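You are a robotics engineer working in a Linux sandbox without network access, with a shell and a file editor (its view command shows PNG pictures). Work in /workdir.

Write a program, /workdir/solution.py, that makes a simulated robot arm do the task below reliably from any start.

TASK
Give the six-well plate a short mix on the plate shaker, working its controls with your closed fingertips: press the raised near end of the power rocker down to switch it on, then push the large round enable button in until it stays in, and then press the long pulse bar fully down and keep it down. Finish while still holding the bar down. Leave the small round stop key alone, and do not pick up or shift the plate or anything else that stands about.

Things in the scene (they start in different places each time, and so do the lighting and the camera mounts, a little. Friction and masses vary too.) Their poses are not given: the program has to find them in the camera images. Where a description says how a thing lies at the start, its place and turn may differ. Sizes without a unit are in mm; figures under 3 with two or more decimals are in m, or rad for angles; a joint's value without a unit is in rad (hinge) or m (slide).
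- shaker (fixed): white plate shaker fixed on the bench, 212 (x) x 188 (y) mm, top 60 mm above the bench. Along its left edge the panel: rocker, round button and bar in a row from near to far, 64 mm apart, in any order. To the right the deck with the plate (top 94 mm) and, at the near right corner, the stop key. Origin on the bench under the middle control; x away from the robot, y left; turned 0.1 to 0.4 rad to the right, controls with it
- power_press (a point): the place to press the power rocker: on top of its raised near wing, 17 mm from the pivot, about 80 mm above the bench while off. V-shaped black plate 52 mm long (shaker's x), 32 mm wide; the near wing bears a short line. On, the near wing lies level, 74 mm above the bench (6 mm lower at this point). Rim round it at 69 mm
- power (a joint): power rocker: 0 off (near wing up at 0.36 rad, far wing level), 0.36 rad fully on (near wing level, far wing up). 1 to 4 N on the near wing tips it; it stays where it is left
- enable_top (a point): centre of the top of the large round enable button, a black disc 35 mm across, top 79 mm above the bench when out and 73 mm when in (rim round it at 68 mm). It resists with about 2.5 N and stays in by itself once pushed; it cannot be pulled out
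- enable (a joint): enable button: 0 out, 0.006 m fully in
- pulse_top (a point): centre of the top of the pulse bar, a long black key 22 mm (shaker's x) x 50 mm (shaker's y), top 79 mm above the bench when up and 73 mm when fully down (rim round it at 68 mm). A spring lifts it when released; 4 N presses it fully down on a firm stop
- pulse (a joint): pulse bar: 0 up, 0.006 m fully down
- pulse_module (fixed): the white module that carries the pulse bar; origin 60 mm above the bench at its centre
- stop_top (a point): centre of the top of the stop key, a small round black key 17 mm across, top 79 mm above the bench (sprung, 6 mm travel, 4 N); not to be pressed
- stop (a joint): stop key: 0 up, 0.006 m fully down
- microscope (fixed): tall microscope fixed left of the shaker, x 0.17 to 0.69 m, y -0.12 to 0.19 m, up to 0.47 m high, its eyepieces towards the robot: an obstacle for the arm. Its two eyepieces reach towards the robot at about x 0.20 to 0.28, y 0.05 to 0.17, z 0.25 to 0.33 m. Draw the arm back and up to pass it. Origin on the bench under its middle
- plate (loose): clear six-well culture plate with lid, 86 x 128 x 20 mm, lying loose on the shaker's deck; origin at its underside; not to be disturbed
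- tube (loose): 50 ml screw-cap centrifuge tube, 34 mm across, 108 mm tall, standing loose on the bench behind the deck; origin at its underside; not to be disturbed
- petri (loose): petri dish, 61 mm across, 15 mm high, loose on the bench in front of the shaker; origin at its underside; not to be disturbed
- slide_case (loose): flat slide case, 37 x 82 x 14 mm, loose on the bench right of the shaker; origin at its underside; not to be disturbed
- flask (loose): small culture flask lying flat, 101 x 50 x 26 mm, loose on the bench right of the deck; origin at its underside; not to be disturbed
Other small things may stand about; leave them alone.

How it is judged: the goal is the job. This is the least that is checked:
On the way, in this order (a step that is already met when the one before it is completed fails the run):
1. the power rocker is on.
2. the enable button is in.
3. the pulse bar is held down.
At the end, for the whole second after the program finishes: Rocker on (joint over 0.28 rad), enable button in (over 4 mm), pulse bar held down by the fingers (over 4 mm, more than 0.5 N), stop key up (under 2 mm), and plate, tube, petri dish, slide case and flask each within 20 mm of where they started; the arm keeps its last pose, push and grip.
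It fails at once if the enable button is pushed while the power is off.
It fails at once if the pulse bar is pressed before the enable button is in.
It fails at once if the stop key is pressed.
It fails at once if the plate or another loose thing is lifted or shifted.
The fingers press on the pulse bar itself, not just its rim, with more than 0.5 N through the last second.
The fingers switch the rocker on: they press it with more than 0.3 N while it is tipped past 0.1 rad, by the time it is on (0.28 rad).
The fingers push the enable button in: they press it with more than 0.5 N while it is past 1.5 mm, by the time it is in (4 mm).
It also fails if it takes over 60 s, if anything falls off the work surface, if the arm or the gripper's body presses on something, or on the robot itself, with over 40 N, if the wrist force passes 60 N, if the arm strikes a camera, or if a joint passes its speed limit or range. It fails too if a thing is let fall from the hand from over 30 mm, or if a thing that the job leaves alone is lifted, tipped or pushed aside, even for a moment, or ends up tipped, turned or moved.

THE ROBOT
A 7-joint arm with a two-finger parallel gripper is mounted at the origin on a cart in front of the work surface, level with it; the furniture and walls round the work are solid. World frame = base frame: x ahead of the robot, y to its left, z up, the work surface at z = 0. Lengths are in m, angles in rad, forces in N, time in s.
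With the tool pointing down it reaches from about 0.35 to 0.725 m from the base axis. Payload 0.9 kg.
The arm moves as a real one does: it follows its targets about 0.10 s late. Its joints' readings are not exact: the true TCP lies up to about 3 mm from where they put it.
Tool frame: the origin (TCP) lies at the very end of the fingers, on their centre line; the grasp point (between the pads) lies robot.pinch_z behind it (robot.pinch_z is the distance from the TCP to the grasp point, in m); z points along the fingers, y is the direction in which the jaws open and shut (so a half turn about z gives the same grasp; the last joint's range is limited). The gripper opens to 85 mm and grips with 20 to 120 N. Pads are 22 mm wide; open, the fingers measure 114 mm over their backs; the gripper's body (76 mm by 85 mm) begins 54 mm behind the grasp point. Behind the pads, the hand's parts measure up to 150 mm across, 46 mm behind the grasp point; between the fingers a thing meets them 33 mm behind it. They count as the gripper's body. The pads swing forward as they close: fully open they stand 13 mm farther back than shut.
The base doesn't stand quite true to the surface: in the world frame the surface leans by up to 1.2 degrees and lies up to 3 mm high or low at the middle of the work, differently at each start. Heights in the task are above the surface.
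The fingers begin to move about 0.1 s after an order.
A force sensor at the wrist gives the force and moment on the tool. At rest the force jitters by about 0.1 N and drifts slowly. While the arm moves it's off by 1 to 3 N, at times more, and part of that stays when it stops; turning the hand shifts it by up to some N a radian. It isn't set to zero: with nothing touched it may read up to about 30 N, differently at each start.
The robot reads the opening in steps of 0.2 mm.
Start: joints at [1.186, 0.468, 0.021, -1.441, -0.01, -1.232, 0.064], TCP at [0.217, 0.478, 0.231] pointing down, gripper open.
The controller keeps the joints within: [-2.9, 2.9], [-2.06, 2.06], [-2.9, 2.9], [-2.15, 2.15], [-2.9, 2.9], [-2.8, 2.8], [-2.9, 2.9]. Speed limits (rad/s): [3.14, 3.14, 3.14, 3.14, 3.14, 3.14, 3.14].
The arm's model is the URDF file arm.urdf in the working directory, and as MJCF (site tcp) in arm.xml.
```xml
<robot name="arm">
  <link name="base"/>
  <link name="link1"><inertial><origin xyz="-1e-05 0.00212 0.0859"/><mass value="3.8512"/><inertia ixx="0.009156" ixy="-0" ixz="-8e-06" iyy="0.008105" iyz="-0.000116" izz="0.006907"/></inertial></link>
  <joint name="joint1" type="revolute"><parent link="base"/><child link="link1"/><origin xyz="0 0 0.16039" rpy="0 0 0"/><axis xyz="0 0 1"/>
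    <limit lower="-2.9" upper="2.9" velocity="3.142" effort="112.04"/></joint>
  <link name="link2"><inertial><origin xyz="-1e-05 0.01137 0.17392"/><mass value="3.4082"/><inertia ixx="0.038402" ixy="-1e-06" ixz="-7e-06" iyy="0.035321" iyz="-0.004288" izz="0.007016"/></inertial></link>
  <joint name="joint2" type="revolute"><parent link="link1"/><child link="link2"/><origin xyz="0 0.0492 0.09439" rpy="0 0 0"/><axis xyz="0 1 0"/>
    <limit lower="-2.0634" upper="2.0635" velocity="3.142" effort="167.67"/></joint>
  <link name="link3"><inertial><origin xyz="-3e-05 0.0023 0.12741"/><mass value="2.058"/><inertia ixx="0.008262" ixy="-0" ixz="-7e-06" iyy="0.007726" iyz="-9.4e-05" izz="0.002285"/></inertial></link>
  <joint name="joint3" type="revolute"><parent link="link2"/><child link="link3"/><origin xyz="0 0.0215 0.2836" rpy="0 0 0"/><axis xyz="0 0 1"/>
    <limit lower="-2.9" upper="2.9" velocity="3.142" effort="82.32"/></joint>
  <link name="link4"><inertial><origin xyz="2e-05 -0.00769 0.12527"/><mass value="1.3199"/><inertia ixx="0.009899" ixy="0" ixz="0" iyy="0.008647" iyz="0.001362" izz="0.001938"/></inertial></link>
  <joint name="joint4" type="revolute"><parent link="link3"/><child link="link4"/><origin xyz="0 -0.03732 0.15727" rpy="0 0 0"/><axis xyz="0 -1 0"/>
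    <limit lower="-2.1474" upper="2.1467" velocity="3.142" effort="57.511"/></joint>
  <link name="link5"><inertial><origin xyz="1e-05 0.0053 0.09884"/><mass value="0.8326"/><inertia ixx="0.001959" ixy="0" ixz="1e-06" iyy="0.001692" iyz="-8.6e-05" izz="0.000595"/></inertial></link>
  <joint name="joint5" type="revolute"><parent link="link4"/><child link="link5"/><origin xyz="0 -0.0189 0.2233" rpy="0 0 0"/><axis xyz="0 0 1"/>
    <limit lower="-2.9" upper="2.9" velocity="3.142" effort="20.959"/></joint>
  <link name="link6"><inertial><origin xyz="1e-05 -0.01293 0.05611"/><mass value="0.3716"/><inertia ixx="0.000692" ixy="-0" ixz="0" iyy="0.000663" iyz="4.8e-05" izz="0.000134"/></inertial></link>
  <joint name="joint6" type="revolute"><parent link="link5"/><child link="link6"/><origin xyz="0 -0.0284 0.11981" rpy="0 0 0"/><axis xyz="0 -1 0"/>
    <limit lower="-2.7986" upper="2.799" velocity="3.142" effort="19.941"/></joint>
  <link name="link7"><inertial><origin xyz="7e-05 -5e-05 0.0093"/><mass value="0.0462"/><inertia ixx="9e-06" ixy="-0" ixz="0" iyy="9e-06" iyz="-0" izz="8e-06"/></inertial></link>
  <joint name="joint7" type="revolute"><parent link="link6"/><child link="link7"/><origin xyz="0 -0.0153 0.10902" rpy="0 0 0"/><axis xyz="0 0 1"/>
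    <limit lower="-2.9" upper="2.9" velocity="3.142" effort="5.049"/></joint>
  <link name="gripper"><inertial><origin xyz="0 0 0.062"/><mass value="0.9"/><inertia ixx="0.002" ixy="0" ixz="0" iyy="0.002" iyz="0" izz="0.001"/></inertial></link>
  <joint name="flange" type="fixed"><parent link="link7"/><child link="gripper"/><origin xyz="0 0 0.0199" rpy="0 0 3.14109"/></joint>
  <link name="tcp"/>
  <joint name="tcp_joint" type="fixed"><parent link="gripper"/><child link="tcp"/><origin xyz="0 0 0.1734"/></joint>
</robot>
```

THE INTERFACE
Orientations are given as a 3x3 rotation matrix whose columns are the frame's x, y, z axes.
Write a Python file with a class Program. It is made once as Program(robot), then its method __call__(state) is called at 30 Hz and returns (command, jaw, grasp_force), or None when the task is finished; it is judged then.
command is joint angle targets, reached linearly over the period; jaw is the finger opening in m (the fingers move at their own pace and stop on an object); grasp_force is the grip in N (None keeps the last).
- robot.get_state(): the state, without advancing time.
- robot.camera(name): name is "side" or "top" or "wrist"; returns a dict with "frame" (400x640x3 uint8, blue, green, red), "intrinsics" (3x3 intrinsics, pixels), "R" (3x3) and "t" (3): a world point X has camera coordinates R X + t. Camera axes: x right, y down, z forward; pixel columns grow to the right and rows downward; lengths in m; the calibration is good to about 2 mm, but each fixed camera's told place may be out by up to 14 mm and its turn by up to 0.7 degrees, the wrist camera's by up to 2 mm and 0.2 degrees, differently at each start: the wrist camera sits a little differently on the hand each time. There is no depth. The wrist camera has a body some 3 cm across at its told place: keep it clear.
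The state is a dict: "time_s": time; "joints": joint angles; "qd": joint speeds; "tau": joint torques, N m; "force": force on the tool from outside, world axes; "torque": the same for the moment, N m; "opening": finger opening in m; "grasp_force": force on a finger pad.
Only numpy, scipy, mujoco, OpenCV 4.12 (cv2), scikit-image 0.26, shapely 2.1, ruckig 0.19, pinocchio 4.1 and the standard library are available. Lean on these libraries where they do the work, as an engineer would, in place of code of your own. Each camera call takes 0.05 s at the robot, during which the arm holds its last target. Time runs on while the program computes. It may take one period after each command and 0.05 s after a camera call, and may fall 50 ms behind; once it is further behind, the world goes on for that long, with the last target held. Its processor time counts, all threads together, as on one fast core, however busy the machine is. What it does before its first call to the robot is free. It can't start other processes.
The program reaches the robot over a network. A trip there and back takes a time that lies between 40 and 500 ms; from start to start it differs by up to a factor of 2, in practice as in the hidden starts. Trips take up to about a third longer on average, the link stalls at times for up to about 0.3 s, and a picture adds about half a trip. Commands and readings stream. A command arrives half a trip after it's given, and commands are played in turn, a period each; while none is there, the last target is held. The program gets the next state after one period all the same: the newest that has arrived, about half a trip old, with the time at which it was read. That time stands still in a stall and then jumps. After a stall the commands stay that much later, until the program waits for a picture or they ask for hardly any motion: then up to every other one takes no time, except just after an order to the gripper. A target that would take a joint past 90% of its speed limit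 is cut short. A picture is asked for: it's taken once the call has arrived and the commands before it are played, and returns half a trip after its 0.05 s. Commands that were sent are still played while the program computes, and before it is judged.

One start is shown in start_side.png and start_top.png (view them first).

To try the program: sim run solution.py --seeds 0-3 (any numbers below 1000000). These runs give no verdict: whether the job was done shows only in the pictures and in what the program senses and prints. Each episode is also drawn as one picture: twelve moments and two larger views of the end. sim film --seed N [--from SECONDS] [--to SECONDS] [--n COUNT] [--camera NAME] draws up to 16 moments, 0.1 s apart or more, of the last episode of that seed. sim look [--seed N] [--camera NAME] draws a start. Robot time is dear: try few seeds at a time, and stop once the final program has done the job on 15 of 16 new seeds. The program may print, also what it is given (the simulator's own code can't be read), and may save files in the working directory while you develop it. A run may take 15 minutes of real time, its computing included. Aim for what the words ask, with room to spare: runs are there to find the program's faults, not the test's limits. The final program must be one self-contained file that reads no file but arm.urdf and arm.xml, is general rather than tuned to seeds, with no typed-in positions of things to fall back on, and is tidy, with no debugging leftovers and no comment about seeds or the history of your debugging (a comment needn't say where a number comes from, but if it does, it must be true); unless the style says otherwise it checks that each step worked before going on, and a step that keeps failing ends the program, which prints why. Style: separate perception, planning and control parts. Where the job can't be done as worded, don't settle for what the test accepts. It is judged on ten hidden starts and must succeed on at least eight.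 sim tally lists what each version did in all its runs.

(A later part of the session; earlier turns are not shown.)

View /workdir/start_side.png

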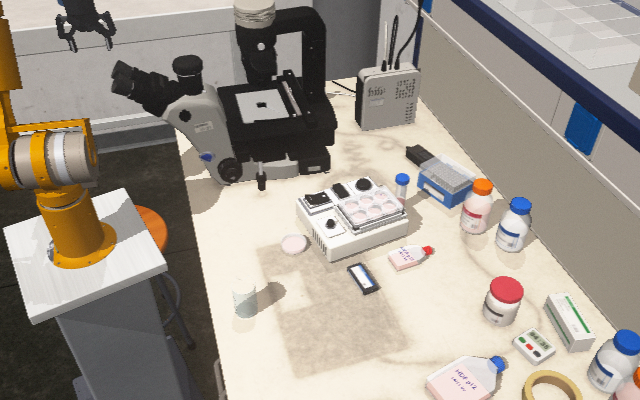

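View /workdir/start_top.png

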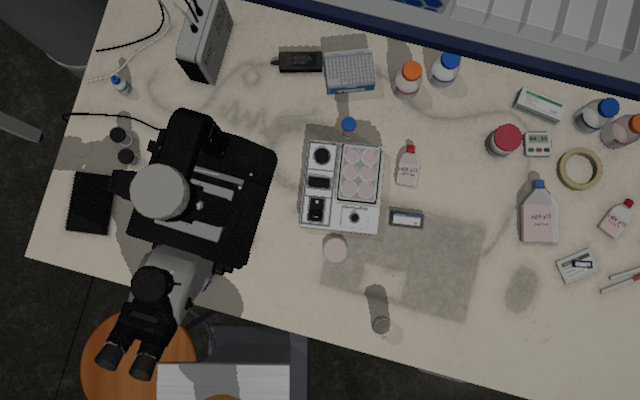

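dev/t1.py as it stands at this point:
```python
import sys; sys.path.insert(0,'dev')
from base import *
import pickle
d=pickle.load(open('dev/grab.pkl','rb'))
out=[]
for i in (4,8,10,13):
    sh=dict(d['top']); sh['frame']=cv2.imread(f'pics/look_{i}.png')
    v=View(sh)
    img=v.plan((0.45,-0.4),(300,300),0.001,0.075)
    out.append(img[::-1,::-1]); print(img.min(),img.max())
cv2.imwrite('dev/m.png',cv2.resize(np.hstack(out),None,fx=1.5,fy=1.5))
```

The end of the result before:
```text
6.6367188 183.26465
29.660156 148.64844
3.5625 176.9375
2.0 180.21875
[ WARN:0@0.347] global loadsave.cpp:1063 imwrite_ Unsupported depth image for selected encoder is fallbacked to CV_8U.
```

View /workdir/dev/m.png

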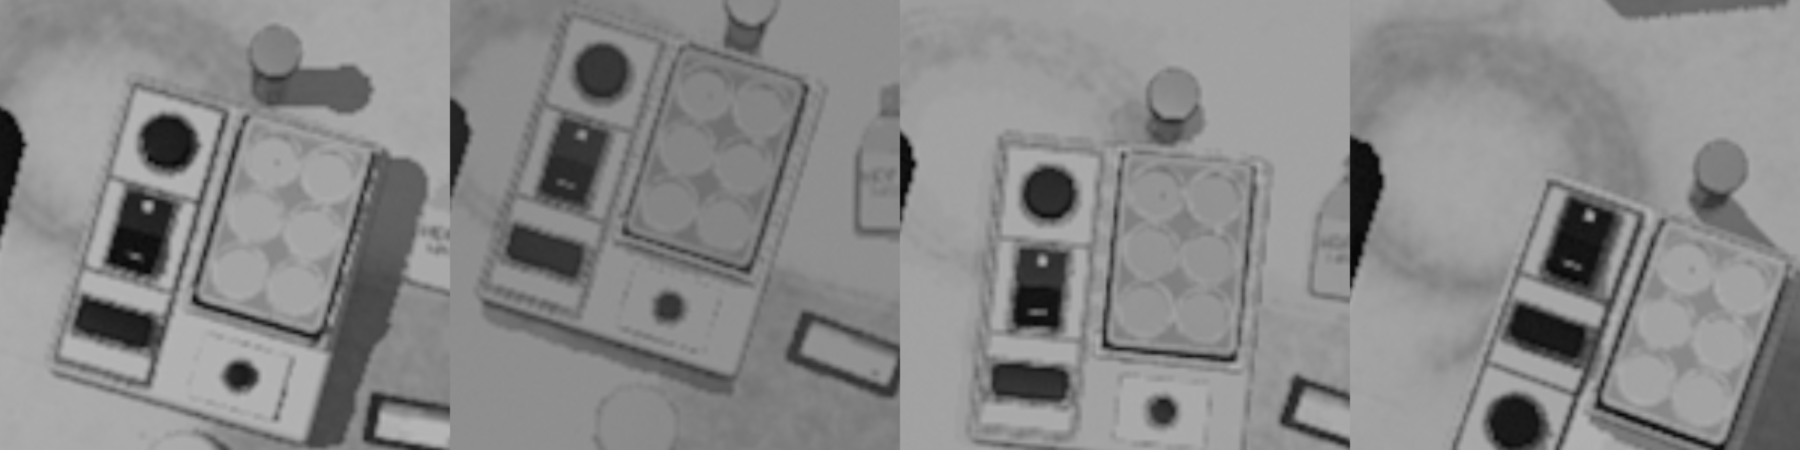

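```bash
cd /workdir; cat > dev/base.py <<'E'
import itertools
from dataclasses import dataclass
import cv2, mujoco, numpy as np, ruckig
from scipy.spatial.transform import Rotation
cv2.setNumThreads(1)
DT=1/30
PITCH=0.064
KEY_TOP=0.079
FOOTPRINT={'rocker':(0.052,0.032),'button':(0.035,0.035),'bar':(0.022,0.050)}
UP=np.array([0,0,1.])
class Failure(Exception): pass
def rot_z(a): return Rotation.from_rotvec([0,0,a]).as_matrix()

class View:
    def __init__(s,shot):
        s.grey=shot['frame'].max(axis=2)
        s.K,s.R,s.t=(np.asarray(shot[k],float) for k in ('intrinsics','R','t'))
        s.centre=-s.R.T@s.t
    def project(s,P):
        p=(P@s.R.T+s.t)@s.K.T
        return p[...,:2]/p[...,2:]
    def plan(s,corner,size,step,z):
        A=np.array([[step,0,corner[0]],[0,step,corner[1]],[0,0,z]])
        H=s.K@(s.R@A+np.outer(s.t,[0,0,1]))
        return cv2.warpPerspective(s.grey,H,(int(size[0]/step),int(size[1]/step)),flags=cv2.INTER_LINEAR|cv2.WARP_INVERSE_MAP)

def dark_patches(view,corner,size):
    step=0.0015
    img=view.plan(corner,size,step,KEY_TOP-0.004)
    img=cv2.morphologyEx(img,cv2.MORPH_CLOSE,cv2.getStructuringElement(cv2.MORPH_ELLIPSE,(3,3)))
    white=np.percentile(img,80)
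    for level in np.arange(0.25,0.8,0.1)*white:
        m=cv2.morphologyEx((img<level).astype(np.uint8),cv2.MORPH_OPEN,np.ones((3,3),np.uint8))
        P=[]
        for c in cv2.findContours(m,cv2.RETR_LIST,cv2.CHAIN_APPROX_SIMPLE)[0]:
            h=cv2.convexHull(c); M=cv2.moments(h)
            if 500e-6<M['m00']*step**2<3000e-6 and cv2.contourArea(c)>0.75*M['m00']:
                P.append((corner+step*np.array([M['m10'],M['m01']])/M['m00'],corner+step*h[:,0]))
        yield P

def find_row(view,corner,size):
    best=(np.inf,None)
    for P in dark_patches(view,np.array(corner),size):
        P.sort(key=lambda p:p[0][0])
        for tri in itertools.combinations(P,3):
            c=np.array([p[0] for p in tri]); ax=c[2]-c[0]; yaw=np.arctan2(ax[1],ax[0])
            if not -0.6<yaw<0.1: continue
            R=rot_z(yaw)[:2,:2]
            place=np.abs((c-c.mean(0))@R-[[-PITCH,0],[0,0],[PITCH,0]]).max()
            if place>0.008: continue
            ext=np.array([np.ptp(p[1]@R,axis=0) for p in tri])
            for order in itertools.permutations(FOOTPRINT):
                e=max(place,np.abs(ext-[FOOTPRINT[k] for k in order]).max())
                if e<best[0]: best=(e,(c.mean(0),yaw,order))
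    return best

class Arm:
    def __init__(s):
        s.m=mujoco.MjModel.from_xml_path('arm.xml'); s.d=mujoco.MjData(s.m)
    def fk(s,q):
        s.d.qpos[:]=q; mujoco.mj_kinematics(s.m,s.d)
        return s.d.site_xpos[0].copy(),s.d.site_xmat[0].reshape(3,3).copy()
    def ik(s,p,R,q):
        q=q.copy(); J=np.zeros((6,7))
        for _ in range(50):
            p0,R0=s.fk(q)
            e=np.r_[p-p0,Rotation.from_matrix(R@R0.T).as_rotvec()]
            if np.abs(e).max()<1e-6: return q
            mujoco.mj_comPos(s.m,s.d); mujoco.mj_jacSite(s.m,s.d,J[:3],J[3:],0)
            J[:,2]=0
            dq=J.T@np.linalg.solve(J@J.T+1e-6*np.eye(6),e)
            q+=dq*min(1,0.3/np.abs(dq).max())
        raise Failure('ik')
def down(yaw): return rot_z(yaw)@np.diag([1.,-1,-1])
def profile(delta,v,a):
    n=len(delta); i=ruckig.InputParameter(n); t=ruckig.Trajectory(n)
    i.current_position=[0.]*n; i.target_position=list(delta); i.max_velocity=list(v); i.max_acceleration=list(a); i.max_jerk=[6*x for x in a]
    i.synchronization=ruckig.Synchronization.Phase
    ruckig.Ruckig(n).calculate(i,t)
    return [np.array(t.at_time(min(k*DT,t.duration))[0]) for k in range(1,int(t.duration/DT)+2)]
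E
cat > dev/t1.py <<'E'
import sys,time; sys.path.insert(0,'dev')
from base import *
import pickle
np.set_printoptions(precision=3,suppress=True)
d=pickle.load(open('dev/grab.pkl','rb'))
for i in range(3,15):
    sh=dict(d['top']); sh['frame']=cv2.imread(f'pics/look_{i}.png')
    t=time.time();print(i-2,find_row(View(sh),(0.3,-0.6),(0.55,0.75)),time.time()-t)
A=Arm();q=d['state']['joints']
p,R=A.fk(q);az=np.arctan2(p[1],p[0])
q1=A.ik(np.array([.36*np.cos(az),.36*np.sin(az),.56]),down(az),q);print(q1)
for P in [(.6,-.23,.18),(.70,-.28,.18),(.70,-.28,.07),(.48,-.22,.07)]:
    q2=A.ik(np.array(P),down(-.3-np.pi/2),q1+[-1.5,0,0,0,0,0,1.5]);print(q2);print(A.d.xpos[2:])
for s in np.linspace(0,1,6): print(A.fk(q+(q1-q)*s)[0])
E
python dev/t1.py
```

```text
1 (np.float64(0.001221787505092324), (array([ 0.616, -0.22 ]), np.float64(-0.0606542140878588), ('rocker', 'bar', 'button'))) 0.014531612396240234
2 (np.float64(0.002031431145003537), (array([ 0.594, -0.195]), np.float64(-0.28658731499325224), ('bar', 'rocker', 'button'))) 0.010980367660522461
3 (np.float64(0.0023996586225236427), (array([ 0.585, -0.221]), np.float64(-0.10687628358766299), ('bar', 'button', 'rocker'))) 0.01180887222290039
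4 (np.float64(0.0016574800659557645), (array([ 0.594, -0.176]), np.float64(-0.3461801165317412), ('rocker', 'bar', 'button'))) 0.01455068588256836
5 (np.float64(0.0022619267515633645), (array([ 0.573, -0.267]), np.float64(-0.315299042585482), ('button', 'rocker', 'bar'))) 0.013165712356567383
6 (np.float64(0.0015155406616306696), (array([ 0.641, -0.183]), np.float64(-0.30383784174463035), ('bar', 'rocker', 'button'))) 0.012395858764648438
7 (np.float64(0.0023005985627982325), (array([ 0.602, -0.138]), np.float64(-0.22741155355902812), ('bar', 'button', 'rocker'))) 0.012362241744995117
8 (np.float64(0.0015652460067275553), (array([ 0.557, -0.194]), np.float64(-0.10023058228736174), ('bar', 'rocker', 'button'))) 0.013147830963134766
9 (np.float64(0.002313527213798093), (array([ 0.629, -0.22 ]), np.float64(-0.21545336587914315), ('rocker', 'button', 'bar'))) 0.012818098068237305
10 (np.float64(0.0017611482559134056), (array([ 0.612, -0.21 ]), np.float64(-0.354372197040004), ('bar', 'rocker', 'button'))) 0.01183176040649414
11 (np.float64(0.002509571206446591), (array([ 0.527, -0.232]), np.float64(-0.34432647854811843), ('button', 'bar', 'rocker'))) 0.014859914779663086
12 (np.float64(0.0015241281910077994), (array([ 0.557, -0.236]), np.float64(-0.39625000554844386), ('rocker', 'bar', 'button'))) 0.011933565139770508
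[ 1.21   0.136  0.021 -0.913 -0.003 -2.092  0.085]
[-0.33   0.775  0.021 -1.051 -0.015 -1.316  1.56 ]
[[ 0.016  0.047  0.255]
 [ 0.211  0.003  0.457]
 [ 0.303 -0.069  0.569]
 [ 0.503 -0.153  0.513]
 [ 0.605 -0.215  0.482]
 [ 0.6   -0.23   0.373]
 [ 0.6   -0.23   0.353]]
Traceback (most recent call last):
  File "/workdir/dev/t1.py", line 13, in <module>
    q2=A.ik(np.array(P),down(-.3-np.pi/2),q1+[-1.5,0,0,0,0,0,1.5]);print(q2);print(A.d.xpos[2:])
  File "/workdir/dev/base.py", line 73, in ik
    raise Failure('ik')
base.Failure: ik
```

```bash
cd /workdir; cat > dev/probe_tail.py <<'E'
import pickle
class Program:
    def __init__(s,robot):
        s.r=robot; s.A=Arm(); s.g=s.run(); s.log=[]; s.shots={}; s.tag=''
    def __call__(s,st):
        s.st=st
        try: q=next(s.g)
        except StopIteration:
            pickle.dump((s.log,s.shots),open('dev/probe_%d.pkl'%int(abs(s.c[0])*1e4),'wb')); return None
        s.q=q; s.log.append((s.tag,st,q.copy()))
        return q,0.0,40
    def joint(s,q):
        q0=s.q.copy()
        for d in profile(q-q0,[1.0]*7,[2.0]*7): yield q0+d
    def line(s,p,R,v=.15):
        p0,R0=s.A.fk(s.q); w=Rotation.from_matrix(R@R0.T).as_rotvec()
        for d in profile(np.r_[p-p0,w],[v]*3+[1.]*3,[.5]*3+[2.]*3):
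            yield s.A.ik(p0+d[:3],Rotation.from_rotvec(d[3:]).as_matrix()@R0,s.q)
    def wait(s,n):
        for _ in range(n): yield s.q
    def shot(s,name):
        yield from s.wait(12)
        sh=s.r.camera('wrist'); sh['state']=s.r.get_state(); sh['q']=s.q.copy(); s.shots[name]=sh
        return View(sh)
    def run(s):
        s.q=s.st['joints'].copy(); A=s.A
        s.shots['top']=s.r.camera('top')
        e,(c,yaw,order)=find_row(View(s.shots['top']),(0.3,-0.6),(0.55,0.75)); print(e,c,yaw,order); s.c=c
        p,R=A.fk(s.q);az=np.arctan2(p[1],p[0])
        q1=A.ik(np.array([.36*np.cos(az),.36*np.sin(az),.56]),down(az),s.q)
        yield from s.joint(q1)
        q2=q1.copy(); q2[0]+=np.arctan2(c[1],c[0])-az; q2[6]+=np.pi/2
        yield from s.joint(q2)
        R=down(yaw-np.pi/2); pv=np.r_[c,.18]
        yield from s.line(pv,R,.3)
        v=yield from s.shot('a')
        e,(c,yaw,order)=find_row(v,c-.15,(.3,.3)); print(e,c,yaw,order)
        S=rot_z(yaw); R=down(yaw-np.pi/2); pv=np.r_[c,.16]
        yield from s.line(pv-0.08*S[:,1],R)
        v=yield from s.shot('b'); print(find_row(v,c-.15,(.3,.3)))
        yield from s.line(pv,R)
        v=yield from s.shot('c'); print(find_row(v,c-.15,(.3,.3)))
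        for k in ('rocker','button','bar'):
            P=np.r_[c,0.079]+S[:,0]*((order.index(k)-1)*PITCH-(0.017 if k=='rocker' else 0))
            s.tag=''
            yield from s.line(P+.04*UP,R)
            yield from s.shot(k+'0')
            yield from s.line(P+.012*UP,R)
            s.tag=k
            yield from s.wait(15)
            f0=s.st['force'][2]; z=.012
            while s.st['force'][2]-f0<10 and z>-.018:
                z-=.006*DT
                yield A.ik(P+z*UP,R,s.q)
            yield from s.wait(20)
            if k=='bar': break
            for _ in range(40):
                z+=.006*DT
                yield A.ik(P+z*UP,R,s.q)
            s.tag=''
            yield from s.line(P+.04*UP,R)
            yield from s.shot(k+'1')
            yield from s.line(pv,R)
            yield from s.shot(k+'2')
        yield from s.shot('end')
E
cat dev/base.py dev/probe_tail.py > dev/probe.py; sim run dev/probe.py --seeds 0; ls dev
```

```text
seed 0: ran (39.17 s)
  peaks (forces smoothed over 0.04 s; joint_speed as a share of its limit): {'wrist_N': 24.85, 'joint_speed': 0.32}
  printed:
    0.001542525431050136 [ 0.57100991 -0.24257702] -0.4412463730014846 ('button', 'rocker', 'bar')
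    0.002732117797404579 [ 0.56536119 -0.24220195] -0.4232737539144603 ('button', 'rocker', 'bar')
    (inf, None)
    (np.float64(0.003498201901033865), (array([ 0.56525404, -0.24231855]), np.float64(-0.422800076028316), ('button', 'rocker', 'bar')))
seed 0 drawn, picture: /workdir/pics/film_2_0.png
1 run
base.py
geo.py
grab.pkl
grab.py
m.png
probe.py
probe_5710.pkl
probe_tail.py
t1.py
```

```bash
cd /workdir; cat > dev/t2.py <<'E'
import sys,time; sys.path.insert(0,'dev')
from base import *
import pickle
np.set_printoptions(precision=2,suppress=True,linewidth=150)
log,sh=pickle.load(open(sys.argv[1],'rb'))
ks=[k for k in sh if k!='top'];print(ks)
ims=[sh[k]['frame'] for k in ks]
while len(ims)%3: ims.append(ims[0]*0)
cv2.imwrite('dev/m.png',np.vstack([np.hstack(ims[i:i+3]) for i in range(0,len(ims),3)]))
A=Arm()
for k in ks:
    p,R=A.fk(sh[k]['state']['joints']);pc,_=A.fk(sh[k]['q']);print(k,1e3*R.T@(View(sh[k]).centre-p),1e3*(p-pc))
for i,(tag,st,q) in enumerate(log):
    if tag and i%3==0: print(tag,'%.2f'%st['time_s'],'%.2f'%(1e3*A.fk(q)[0][2]),1e3*A.fk(st['joints'])[0],st['force'])
E
python dev/t2.py dev/probe_5710.pkl
```

View /workdir/dev/m.png

View /workdir/pics/film_2_0.png

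```text
['a', 'b', 'c', 'rocker0', 'rocker1', 'rocker2', 'button0', 'button1', 'button2', 'bar0', 'end']
a [  78.99   12.8  -142.78] [-0.03  0.09  0.16]
b [  79.02   12.73 -142.61] [-0.08 -0.27 -0.  ]
c [  79.02   12.74 -142.39] [-0.02  0.16 -0.04]
rocker0 [  79.22   12.78 -142.69] [ 0.11 -0.1   0.2 ]
rocker1 [  79.04   12.75 -142.6 ] [ 0.06 -0.04  0.3 ]
rocker2 [  78.85   12.72 -142.42] [0.03 0.21 0.  ]
button0 [  79.09   12.71 -142.63] [ 0.14 -0.09  0.24]
button1 [  79.04   12.75 -142.6 ] [ 0.01 -0.08  0.25]
button2 [  78.99   12.75 -142.65] [-0.12  0.13 -0.03]
bar0 [  79.     12.76 -142.58] [-0.2   0.06 -0.73]
end [  79.02   12.76 -142.58] [ 0.06 -0.09  2.41]
rocker 11.73 91.00 [ 549.52 -235.01   90.6 ] [  6.55   9.02 -22.55]
rocker 11.82 91.00 [ 549.72 -235.1    90.6 ] [  6.33   9.17 -22.28]
rocker 11.93 91.00 [ 549.74 -235.1    90.6 ] [  6.3    9.15 -22.39]
rocker 12.03 91.00 [ 549.74 -235.1    90.6 ] [  6.33   9.14 -22.55]
rocker 12.12 91.00 [ 549.75 -235.1    90.6 ] [  6.42   9.16 -22.47]
rocker 12.23 90.40 [ 549.74 -235.1    90.6 ] [  6.39   9.29 -22.5 ]
rocker 12.32 89.80 [ 549.76 -235.11   90.6 ] [  6.18   9.38 -22.51]
rocker 12.43 89.20 [ 550.13 -235.24   90.6 ] [  6.09   9.35 -22.6 ]
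rocker 12.53 88.60 [ 550.24 -235.28   90.42] [  6.32   9.55 -22.38]
rocker 12.62 88.00 [ 550.2  -235.26   90.03] [  6.24   9.34 -22.41]
rocker 12.72 87.40 [ 550.08 -235.2    89.13] [  6.22   9.33 -22.37]
rocker 12.83 86.80 [ 549.98 -235.15   88.18] [  6.27   9.44 -22.24]
rocker 12.93 86.20 [ 549.95 -235.13   87.44] [  6.25   9.15 -22.37]
rocker 13.03 85.60 [ 549.91 -235.21   86.85] [  6.4    8.83 -22.35]
rocker 13.13 85.00 [ 549.9  -235.2    86.17] [  6.25   9.2  -22.09]
rocker 13.22 84.40 [ 549.89 -235.2    85.6 ] [  6.16   9.02 -22.26]
rocker 13.33 83.80 [ 549.89 -235.19   84.94] [  5.83   8.99 -22.36]
rocker 13.43 83.20 [ 549.89 -235.19   84.38] [  5.75   9.4  -22.15]
rocker 13.53 82.60 [ 549.89 -235.18   83.78] [  5.55   9.5  -22.28]
rocker 13.62 82.00 [ 549.85 -235.15   83.34] [  5.08   9.49 -20.9 ]
rocker 13.72 81.40 [ 549.87 -235.16   82.77] [  5.09   9.47 -20.93]
rocker 13.82 80.80 [ 549.85 -235.13   82.1 ] [  5.16   9.5  -20.88]
rocker 13.93 80.20 [ 549.83 -235.12   81.36] [  4.91   9.63 -20.7 ]
rocker 14.03 79.60 [ 549.82 -235.11   80.77] [  4.88   9.75 -20.8 ]
rocker 14.12 79.00 [ 549.82 -235.11   80.16] [  4.98   9.95 -20.77]
rocker 14.22 78.40 [ 549.83 -235.1    79.55] [  4.98   9.97 -20.76]
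rocker 14.32 77.80 [ 549.83 -235.09   78.94] [  4.93   9.81 -20.87]
rocker 14.43 77.20 [ 549.84 -235.08   78.29] [  4.96   9.49 -21.14]
rocker 14.53 76.60 [ 549.83 -235.08   77.73] [  4.95   9.61 -20.63]
rocker 14.62 76.00 [ 549.85 -235.1    77.14] [  4.99   9.6  -21.08]
rocker 14.72 75.40 [ 549.83 -235.09   76.54] [  4.86   9.76 -21.1 ]
rocker 14.82 74.80 [ 549.8  -235.07   75.92] [  4.79  10.07 -20.95]
rocker 14.93 74.20 [ 549.82 -235.08   75.54] [  4.36  10.35 -17.32]
rocker 15.03 73.60 [ 549.86 -235.09   75.49] [  2.81  11.12 -14.61]
rocker 15.12 73.40 [ 549.87 -235.1    75.42] [  1.87  12.29 -11.05]
rocker 15.23 73.40 [ 549.88 -235.12   75.38] [ 1.09 12.61 -8.41]
rocker 15.33 73.40 [ 549.88 -235.12   75.38] [ 0.88 12.88 -8.03]
rocker 15.43 73.40 [ 549.88 -235.12   75.37] [ 0.78 12.89 -7.99]
rocker 15.53 73.40 [ 549.88 -235.12   75.37] [ 0.74 12.82 -8.08]
rocker 15.62 73.40 [ 549.88 -235.12   75.37] [ 0.88 12.93 -8.01]
rocker 15.72 73.40 [ 549.88 -235.12   75.37] [ 0.8  12.8  -8.01]
rocker 15.82 74.00 [ 549.88 -235.12   75.37] [ 0.81 12.84 -8.08]
rocker 15.93 74.60 [ 549.88 -235.13   75.37] [ 0.82 12.88 -8.05]
rocker 16.02 75.20 [ 549.88 -235.13   75.37] [ 0.82 12.88 -8.02]
rocker 16.12 75.80 [ 549.88 -235.12   75.37] [ 0.91 12.87 -8.1 ]
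rocker 16.23 76.40 [ 549.88 -235.12   75.37] [ 0.85 12.92 -8.02]
rocker 16.33 77.00 [ 549.85 -235.11   75.38] [ 2.14 12.21 -8.83]
rocker 16.40 77.60 [ 549.84 -235.1    75.39] [ 2.86 11.78 -9.42]
rocker 16.53 78.20 [ 549.8  -235.09   75.39] [  4.45  11.19 -10.32]
rocker 16.62 78.80 [ 549.79 -235.09   75.41] [  5.31  10.9  -10.88]
rocker 16.73 79.40 [ 549.77 -235.08   75.45] [  6.07  10.54 -13.48]
rocker 16.83 80.00 [ 549.75 -235.07   75.49] [  7.01   9.95 -16.03]
rocker 16.93 80.60 [ 549.72 -235.06   75.55] [  8.01   9.25 -18.26]
rocker 17.03 81.20 [ 548.56 -234.68   75.85] [  5.81   9.25 -21.75]
button 22.00 91.00 [ 506.67 -215.42   91.81] [  5.7    9.58 -22.55]
button 22.08 91.00 [ 506.84 -215.47   90.79] [  6.05   9.3  -22.3 ]
button 22.15 91.00 [ 506.98 -215.51   90.8 ] [  5.89   9.44 -22.52]
button 22.15 91.00 [ 506.98 -215.51   90.8 ] [  5.89   9.44 -22.52]
button 22.40 91.00 [ 506.98 -215.62   90.81] [  5.85   9.5  -22.43]
button 22.49 90.80 [ 506.96 -215.71   90.83] [  5.99   9.47 -22.48]
button 22.60 90.20 [ 506.95 -215.77   90.83] [  5.96   9.48 -22.42]
button 22.69 89.60 [ 507.02 -215.83   90.84] [  5.99   9.37 -22.37]
button 22.79 89.00 [ 507.4  -216.     90.84] [  6.21   9.53 -22.54]
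button 22.89 88.40 [ 507.37 -216.     90.23] [  6.36  10.01 -22.36]
button 22.98 87.80 [ 507.16 -215.93   89.41] [  5.78   9.28 -22.45]
button 23.10 87.20 [ 507.08 -215.91   88.54] [  5.97   9.13 -22.19]
button 23.20 86.60 [ 507.06 -215.91   87.88] [  5.59   9.34 -22.44]
button 23.28 86.00 [ 507.05 -215.9    87.36] [  5.73   9.17 -22.4 ]
button 23.40 85.40 [ 507.03 -215.89   86.64] [  5.97   9.32 -22.35]
button 23.49 84.80 [ 507.03 -215.9    86.08] [  6.04   9.74 -22.28]
button 23.59 84.20 [ 507.02 -215.89   85.48] [  6.5    9.16 -22.3 ]
button 23.69 83.60 [ 507.02 -215.9    84.88] [  5.43   8.87 -22.16]
button 23.79 83.00 [ 507.02 -215.89   84.28] [  6.09   9.18 -22.31]
button 23.90 82.40 [ 507.02 -215.9    83.62] [  6.12   9.19 -22.62]
button 23.99 81.80 [ 507.01 -215.89   83.1 ] [  5.93   9.21 -22.71]
button 24.06 81.20 [ 507.02 -215.89   82.72] [  6.06   9.23 -23.06]
button 24.06 80.60 [ 507.02 -215.89   82.72] [  6.06   9.23 -23.06]
button 24.06 80.00 [ 507.02 -215.89   82.72] [  6.06   9.23 -23.06]
button 24.38 79.40 [ 506.99 -215.88   81.54] [  6.3    8.97 -22.55]
button 24.49 78.80 [ 507.17 -215.95   81.33] [  6.08   9.02 -22.46]
button 24.60 78.20 [ 507.01 -215.9    80.53] [  6.12   9.54 -22.16]
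button 24.70 77.60 [ 507.02 -215.89   80.16] [  5.05  10.01 -20.05]
button 24.80 77.00 [ 507.02 -215.88   79.56] [  4.93  10.15 -19.93]
button 24.89 76.40 [ 507.02 -215.87   78.92] [  5.05   9.9  -20.21]
button 24.99 75.80 [ 507.01 -215.88   78.25] [  5.25   9.8  -20.14]
button 25.09 75.20 [ 507.01 -215.87   77.61] [  5.47  10.16 -20.37]
button 25.19 74.60 [ 507.01 -215.86   76.99] [  5.42   9.93 -20.38]
button 25.28 74.00 [ 507.01 -215.86   76.43] [  5.33   9.72 -20.07]
button 25.40 73.40 [ 507.   -215.85   75.71] [  5.45   9.88 -20.08]
button 25.49 72.80 [ 507.   -215.86   75.16] [  5.79  10.53 -19.91]
button 25.59 72.20 [ 507.02 -215.85   74.88] [  4.73  11.05 -15.12]
button 25.70 71.80 [ 507.05 -215.87   74.83] [  3.04  11.91 -11.11]
button 25.80 71.80 [ 507.07 -215.88   74.79] [ 1.72 12.74 -7.73]
button 25.89 71.80 [ 507.09 -215.89   74.75] [ 0.86 13.56 -3.65]
button 26.00 71.80 [ 507.11 -215.89   74.71] [-0.25 14.22  0.32]
button 26.10 71.80 [ 507.11 -215.9    74.7 ] [-0.68 14.4   1.4 ]
button 26.20 71.80 [ 507.12 -215.9    74.7 ] [-0.79 14.4   1.37]
button 26.30 71.80 [ 507.11 -215.9    74.69] [-0.68 14.48  1.31]
button 26.39 72.20 [ 507.11 -215.9    74.7 ] [-0.7  14.53  1.47]
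button 26.49 72.80 [ 507.11 -215.9    74.7 ] [-0.69 14.49  1.43]
button 26.59 73.40 [ 507.12 -215.9    74.69] [-0.8  14.34  1.43]
button 26.69 74.00 [ 507.12 -215.9    74.7 ] [-0.71 14.47  1.4 ]
button 26.79 74.60 [ 507.11 -215.9    74.7 ] [-0.79 14.45  1.29]
button 26.89 75.20 [ 507.1  -215.89   74.71] [ 0.25 14.03  0.4 ]
button 26.92 75.80 [ 507.08 -215.88   74.7 ] [ 0.63 13.78  0.05]
button 26.92 76.40 [ 507.08 -215.88   74.7 ] [ 0.63 13.78  0.05]
button 27.20 77.00 [ 507.05 -215.87   74.7 ] [ 2.23 12.99 -1.37]
button 27.30 77.60 [ 507.03 -215.87   74.71] [ 3.28 12.65 -2.32]
button 27.39 78.20 [ 507.01 -215.85   74.71] [ 4.35 12.22 -3.34]
button 27.49 78.80 [ 506.99 -215.85   74.75] [ 5.37 11.69 -6.46]
button 27.59 79.40 [ 506.96 -215.84   74.81] [  6.56  10.81 -11.26]
bar 32.88 91.00 [ 623.55 -268.32   91.63] [  5.89   9.06 -22.83]
bar 32.98 91.00 [ 623.76 -268.43   91.1 ] [  5.7    9.24 -21.97]
bar 33.08 91.00 [ 623.83 -268.46   91.1 ] [  5.76   9.32 -22.05]
bar 33.18 91.00 [ 623.86 -268.47   91.09] [  5.77   9.43 -22.04]
bar 33.28 91.00 [ 623.86 -268.47   91.09] [  5.76   9.46 -22.12]
bar 33.38 90.60 [ 623.87 -268.47   91.1 ] [  5.79   9.43 -22.16]
bar 33.49 90.00 [ 623.79 -268.45   91.01] [  5.71   9.61 -22.13]
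bar 33.58 89.40 [ 623.79 -268.44   90.81] [  5.66   9.43 -22.24]
bar 33.68 88.80 [ 623.84 -268.45   90.38] [  6.02   9.37 -22.14]
bar 33.78 88.20 [ 623.78 -268.42   89.56] [  6.02   9.29 -22.29]
bar 33.89 87.60 [ 623.75 -268.4    88.77] [  5.98   8.99 -21.82]
bar 33.98 87.00 [ 623.75 -268.39   88.2 ] [  5.93   9.06 -22.13]
bar 34.08 86.40 [ 623.75 -268.39   87.58] [  6.06   9.19 -22.07]
bar 34.18 85.80 [ 623.76 -268.38   86.98] [  5.93   9.29 -22.34]
bar 34.27 85.20 [ 623.76 -268.37   86.42] [  6.11   9.18 -22.24]
bar 34.38 84.60 [ 623.76 -268.37   85.77] [  6.16   8.98 -22.25]
bar 34.48 84.00 [ 623.77 -268.36   85.17] [  6.25   9.1  -22.24]
bar 34.58 83.40 [ 623.77 -268.35   84.56] [  6.12   9.01 -22.19]
bar 34.68 82.80 [ 623.71 -268.51   83.97] [  6.13   9.36 -21.72]
bar 34.79 82.20 [ 623.66 -268.63   83.33] [  6.3    9.45 -22.01]
bar 34.88 81.60 [ 623.66 -268.64   82.78] [  6.12   9.54 -22.08]
bar 34.99 81.00 [ 623.66 -268.62   82.12] [  6.25   9.29 -22.61]
bar 35.09 80.40 [ 623.66 -268.62   81.53] [  6.54   9.13 -22.52]
bar 35.18 79.80 [ 623.67 -268.61   80.97] [  6.03   9.37 -22.41]
bar 35.28 79.20 [ 623.67 -268.6    80.37] [  5.79   9.3  -22.34]
bar 35.39 78.60 [ 623.68 -268.61   79.89] [  5.71   9.41 -21.21]
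bar 35.48 78.00 [ 623.69 -268.6    79.44] [  5.35   9.24 -20.99]
bar 35.58 77.40 [ 623.69 -268.6    78.8 ] [  5.55   9.1  -20.63]
bar 35.68 76.80 [ 623.69 -268.59   78.17] [  5.43   9.42 -20.57]
bar 35.79 76.20 [ 623.69 -268.59   77.5 ] [  5.07   9.73 -20.07]
bar 35.89 75.60 [ 623.69 -268.58   76.9 ] [  4.75   9.54 -19.56]
bar 35.98 75.00 [ 623.69 -268.58   76.34] [  4.94   9.65 -19.09]
bar 36.08 74.40 [ 623.69 -268.56   75.73] [  4.84   9.86 -18.72]
bar 36.18 73.80 [ 623.7  -268.56   75.13] [  4.92   9.87 -18.7 ]
bar 36.28 73.20 [ 623.7  -268.56   74.53] [  4.85   9.94 -18.79]
bar 36.38 72.60 [ 623.71 -268.55   73.97] [  4.13  10.3  -16.35]
bar 36.48 72.00 [ 623.72 -268.57   73.94] [  3.36  10.78 -15.11]
bar 36.58 71.40 [ 623.74 -268.56   73.89] [  2.5   11.35 -12.46]
bar 36.68 71.40 [ 623.76 -268.57   73.84] [  1.54  11.85 -10.49]
bar 36.78 71.40 [ 623.77 -268.58   73.81] [ 0.9  12.23 -8.9 ]
bar 36.88 71.40 [ 623.76 -268.58   73.8 ] [ 0.85 12.37 -8.76]
bar 36.99 71.40 [ 623.77 -268.58   73.8 ] [ 0.85 12.35 -8.75]
bar 37.09 71.40 [ 623.77 -268.58   73.8 ] [ 0.84 12.34 -8.71]
bar 37.19 71.40 [ 623.77 -268.58   73.8 ] [ 0.9  12.28 -8.72]
bar 37.28 71.40 [ 623.77 -268.57   73.8 ] [ 0.84 12.35 -8.79]
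bar 37.38 71.40 [ 623.76 -268.58   73.8 ] [ 0.88 12.24 -8.72]
bar 37.48 71.40 [ 623.77 -268.58   73.8 ] [ 0.85 12.2  -8.74]
bar 37.58 71.40 [ 623.77 -268.58   73.8 ] [ 0.84 12.27 -8.67]
```

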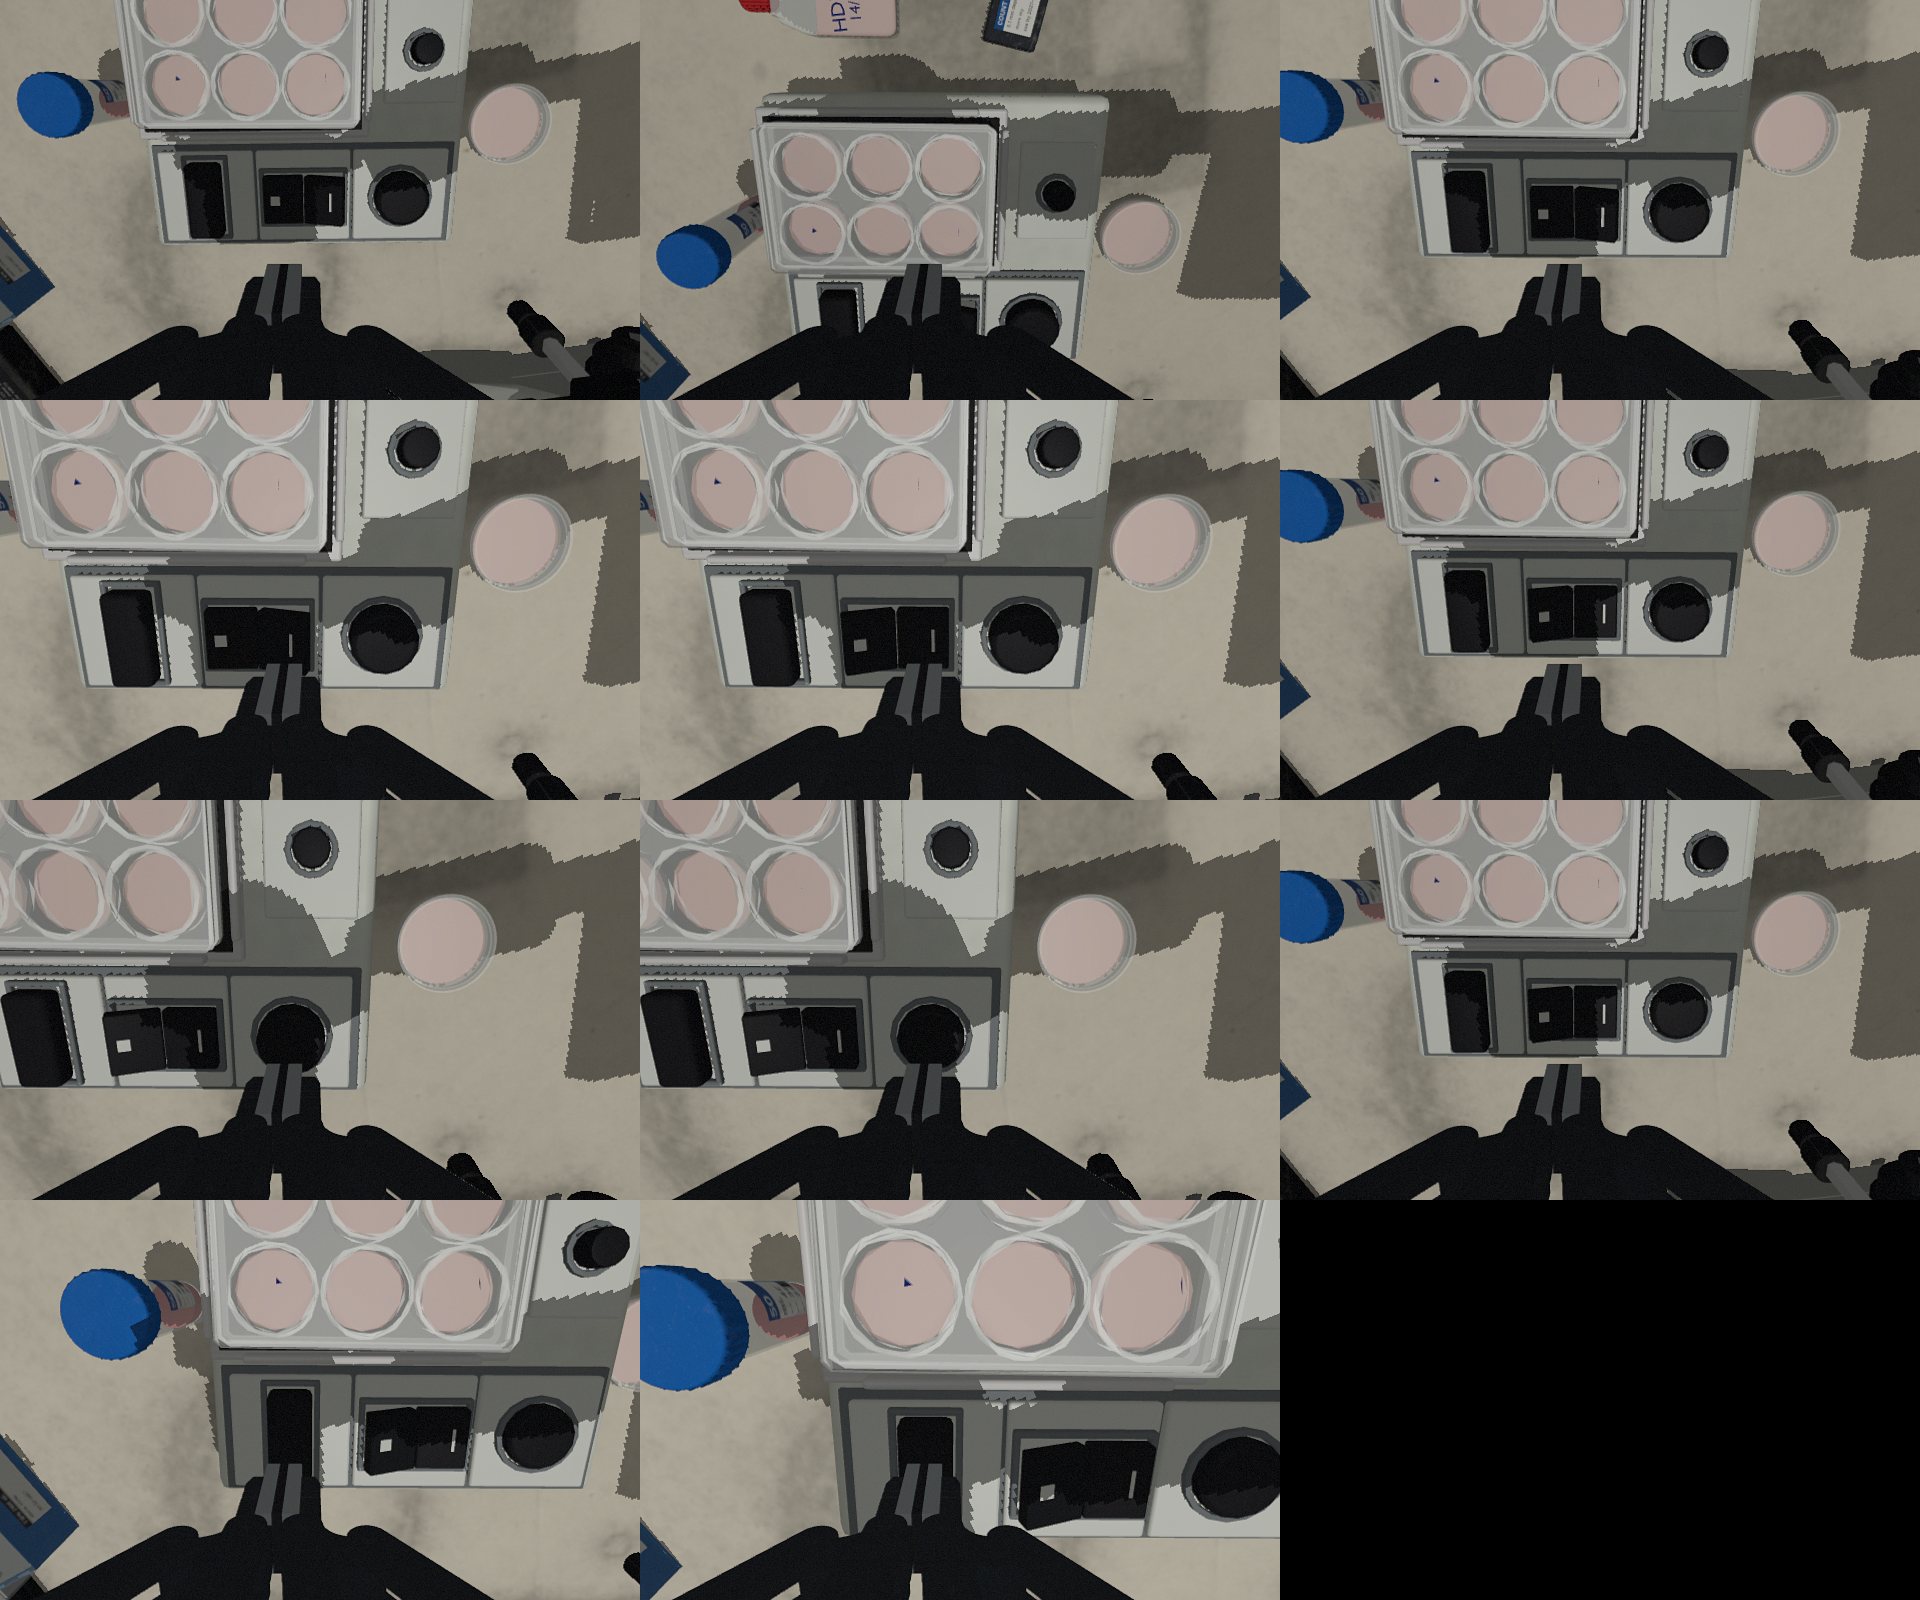

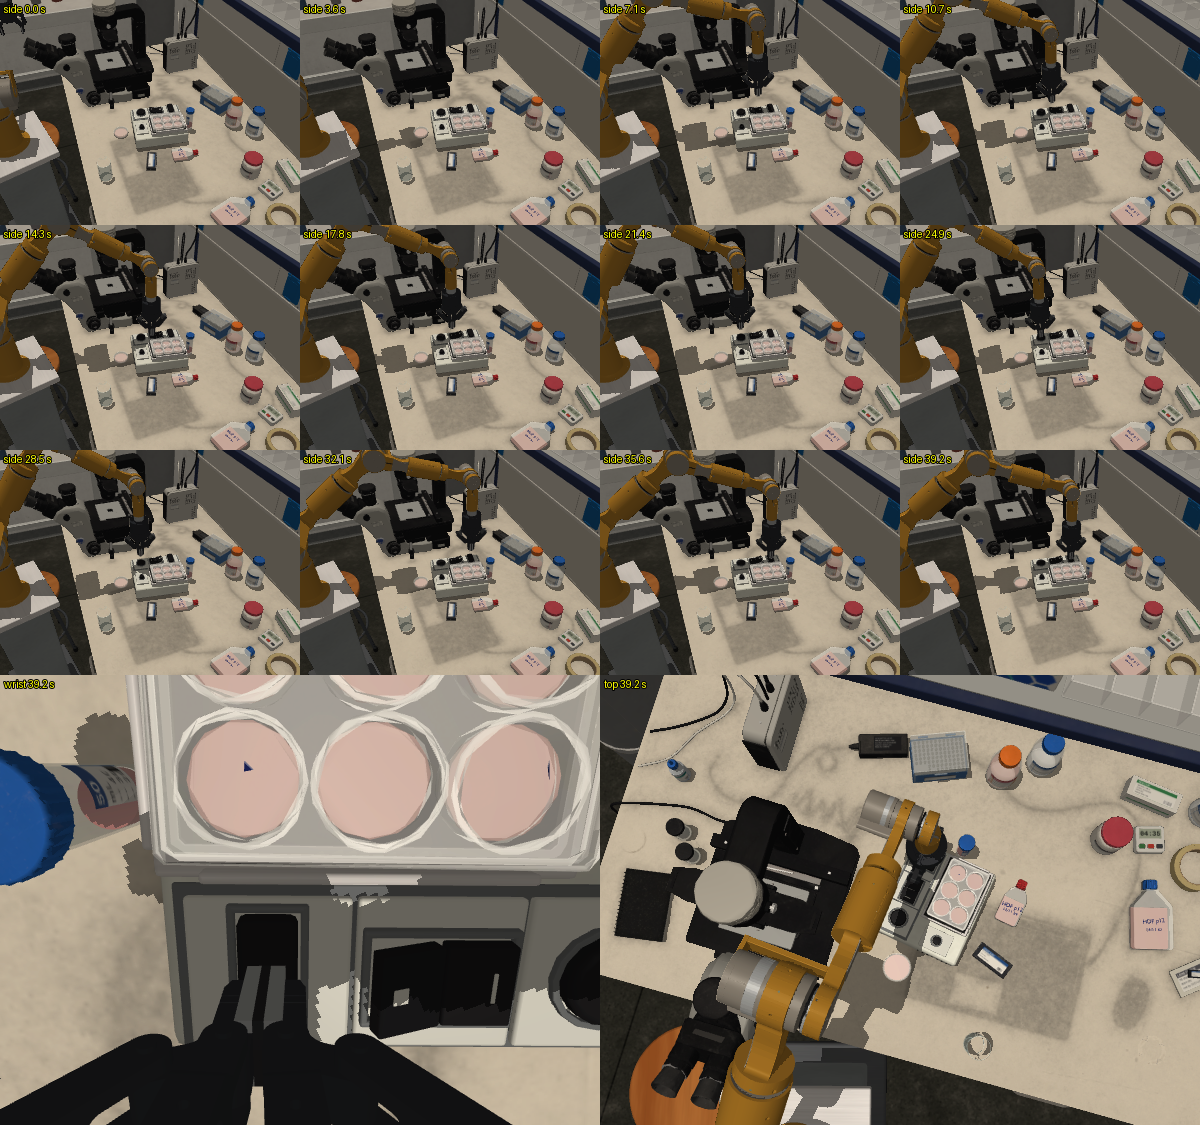

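```bash
cd /workdir; python -c "
import pickle,cv2,numpy as np
log,sh=pickle.load(open('dev/probe_5710.pkl','rb'))
o=[cv2.resize((255*(sh[k]['frame'][140:270,130:460]/255.)**.55).astype(np.uint8),None,fx=5,fy=5,interpolation=cv2.INTER_NEAREST) for k in ('c','button2')]
cv2.imwrite('dev/m.png',np.vstack(o))
print(sh['c']['frame'][205,150:450].max(1))
print(sh['c']['frame'][160:260,400].max(1))
"
```

View /workdir/dev/m.png

```text
[165 167 166 165 167 167 165 167 165 166 165 167 166 165 169 154  72  19
  19  20  27  24  26  18  23  25  25  25  21  23  25  28  25  26  25  23
  25  23  33  29  27  28  19  26  23  29  27  35  22  18  14  11   9  11
   7  14   5  48  94  73  47  50  45  47  38  74  91  93  91  93  88  90
  91  90  90  92  92  90  90  90  91  92  91  92  91  91  90  91  92  90
  92  82  57  47  52  90  81  52  48  51  20   4  17  15   9  14  12   6
  17  16  17  12   6  14  12  13  14  10  14  17  15  11  20   9  18  16
  13   7   7  14  12  11  12  13  19  16  16  18  13  17   6  12  14  33
  33   9  14  12  13  11   9   7  12  12  10   9   9  12  13  14  11  11
   5  13   5  16  14  15  21  23  11  15  15  17  17  19  24  23  26  21
  24  24  23  28  16  17  13  18  31  98  88 111 166 161  94  94  97  92
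 143 165 173 174 174 174 174 173 173 174 174 172 173 173 177 150  60  84
 100 100  97  94  38  13  10  13  15  16  18  19  19  24  30  31  38  18
  12  10  20  14   6  13  12  12   3  15   9  13  10   9  13  11   5  12
  21  15  23  14  10  13  10   5  19   8  18  35  34  32  12   8  13  21
   9  33  32  28  24  19   3   6  92 102  94  83 172 173 170 169 171 171
 170 171 170 169 171 170 171 167 126 100  98  99]
[ 88  91  91  91  90  92  90  92  89  91  89  91  91  91  90  90  74  43
  49  49  47  56  77  28   5  11  10  12   5  21  14  11  10  16   8  13
  11  16  20  10  12  15  13   4   9   5  17  33  36  34  30  31  33  35
  33  32  35  34  31  31  34  35  33  33  36  27  31  34  31  34  30  32
  30  35  27  32  32  34  31  25  16  27 104 179 172 170 171 171 169 170
 171 170 170 171 155 101  96 121 158 155]
```

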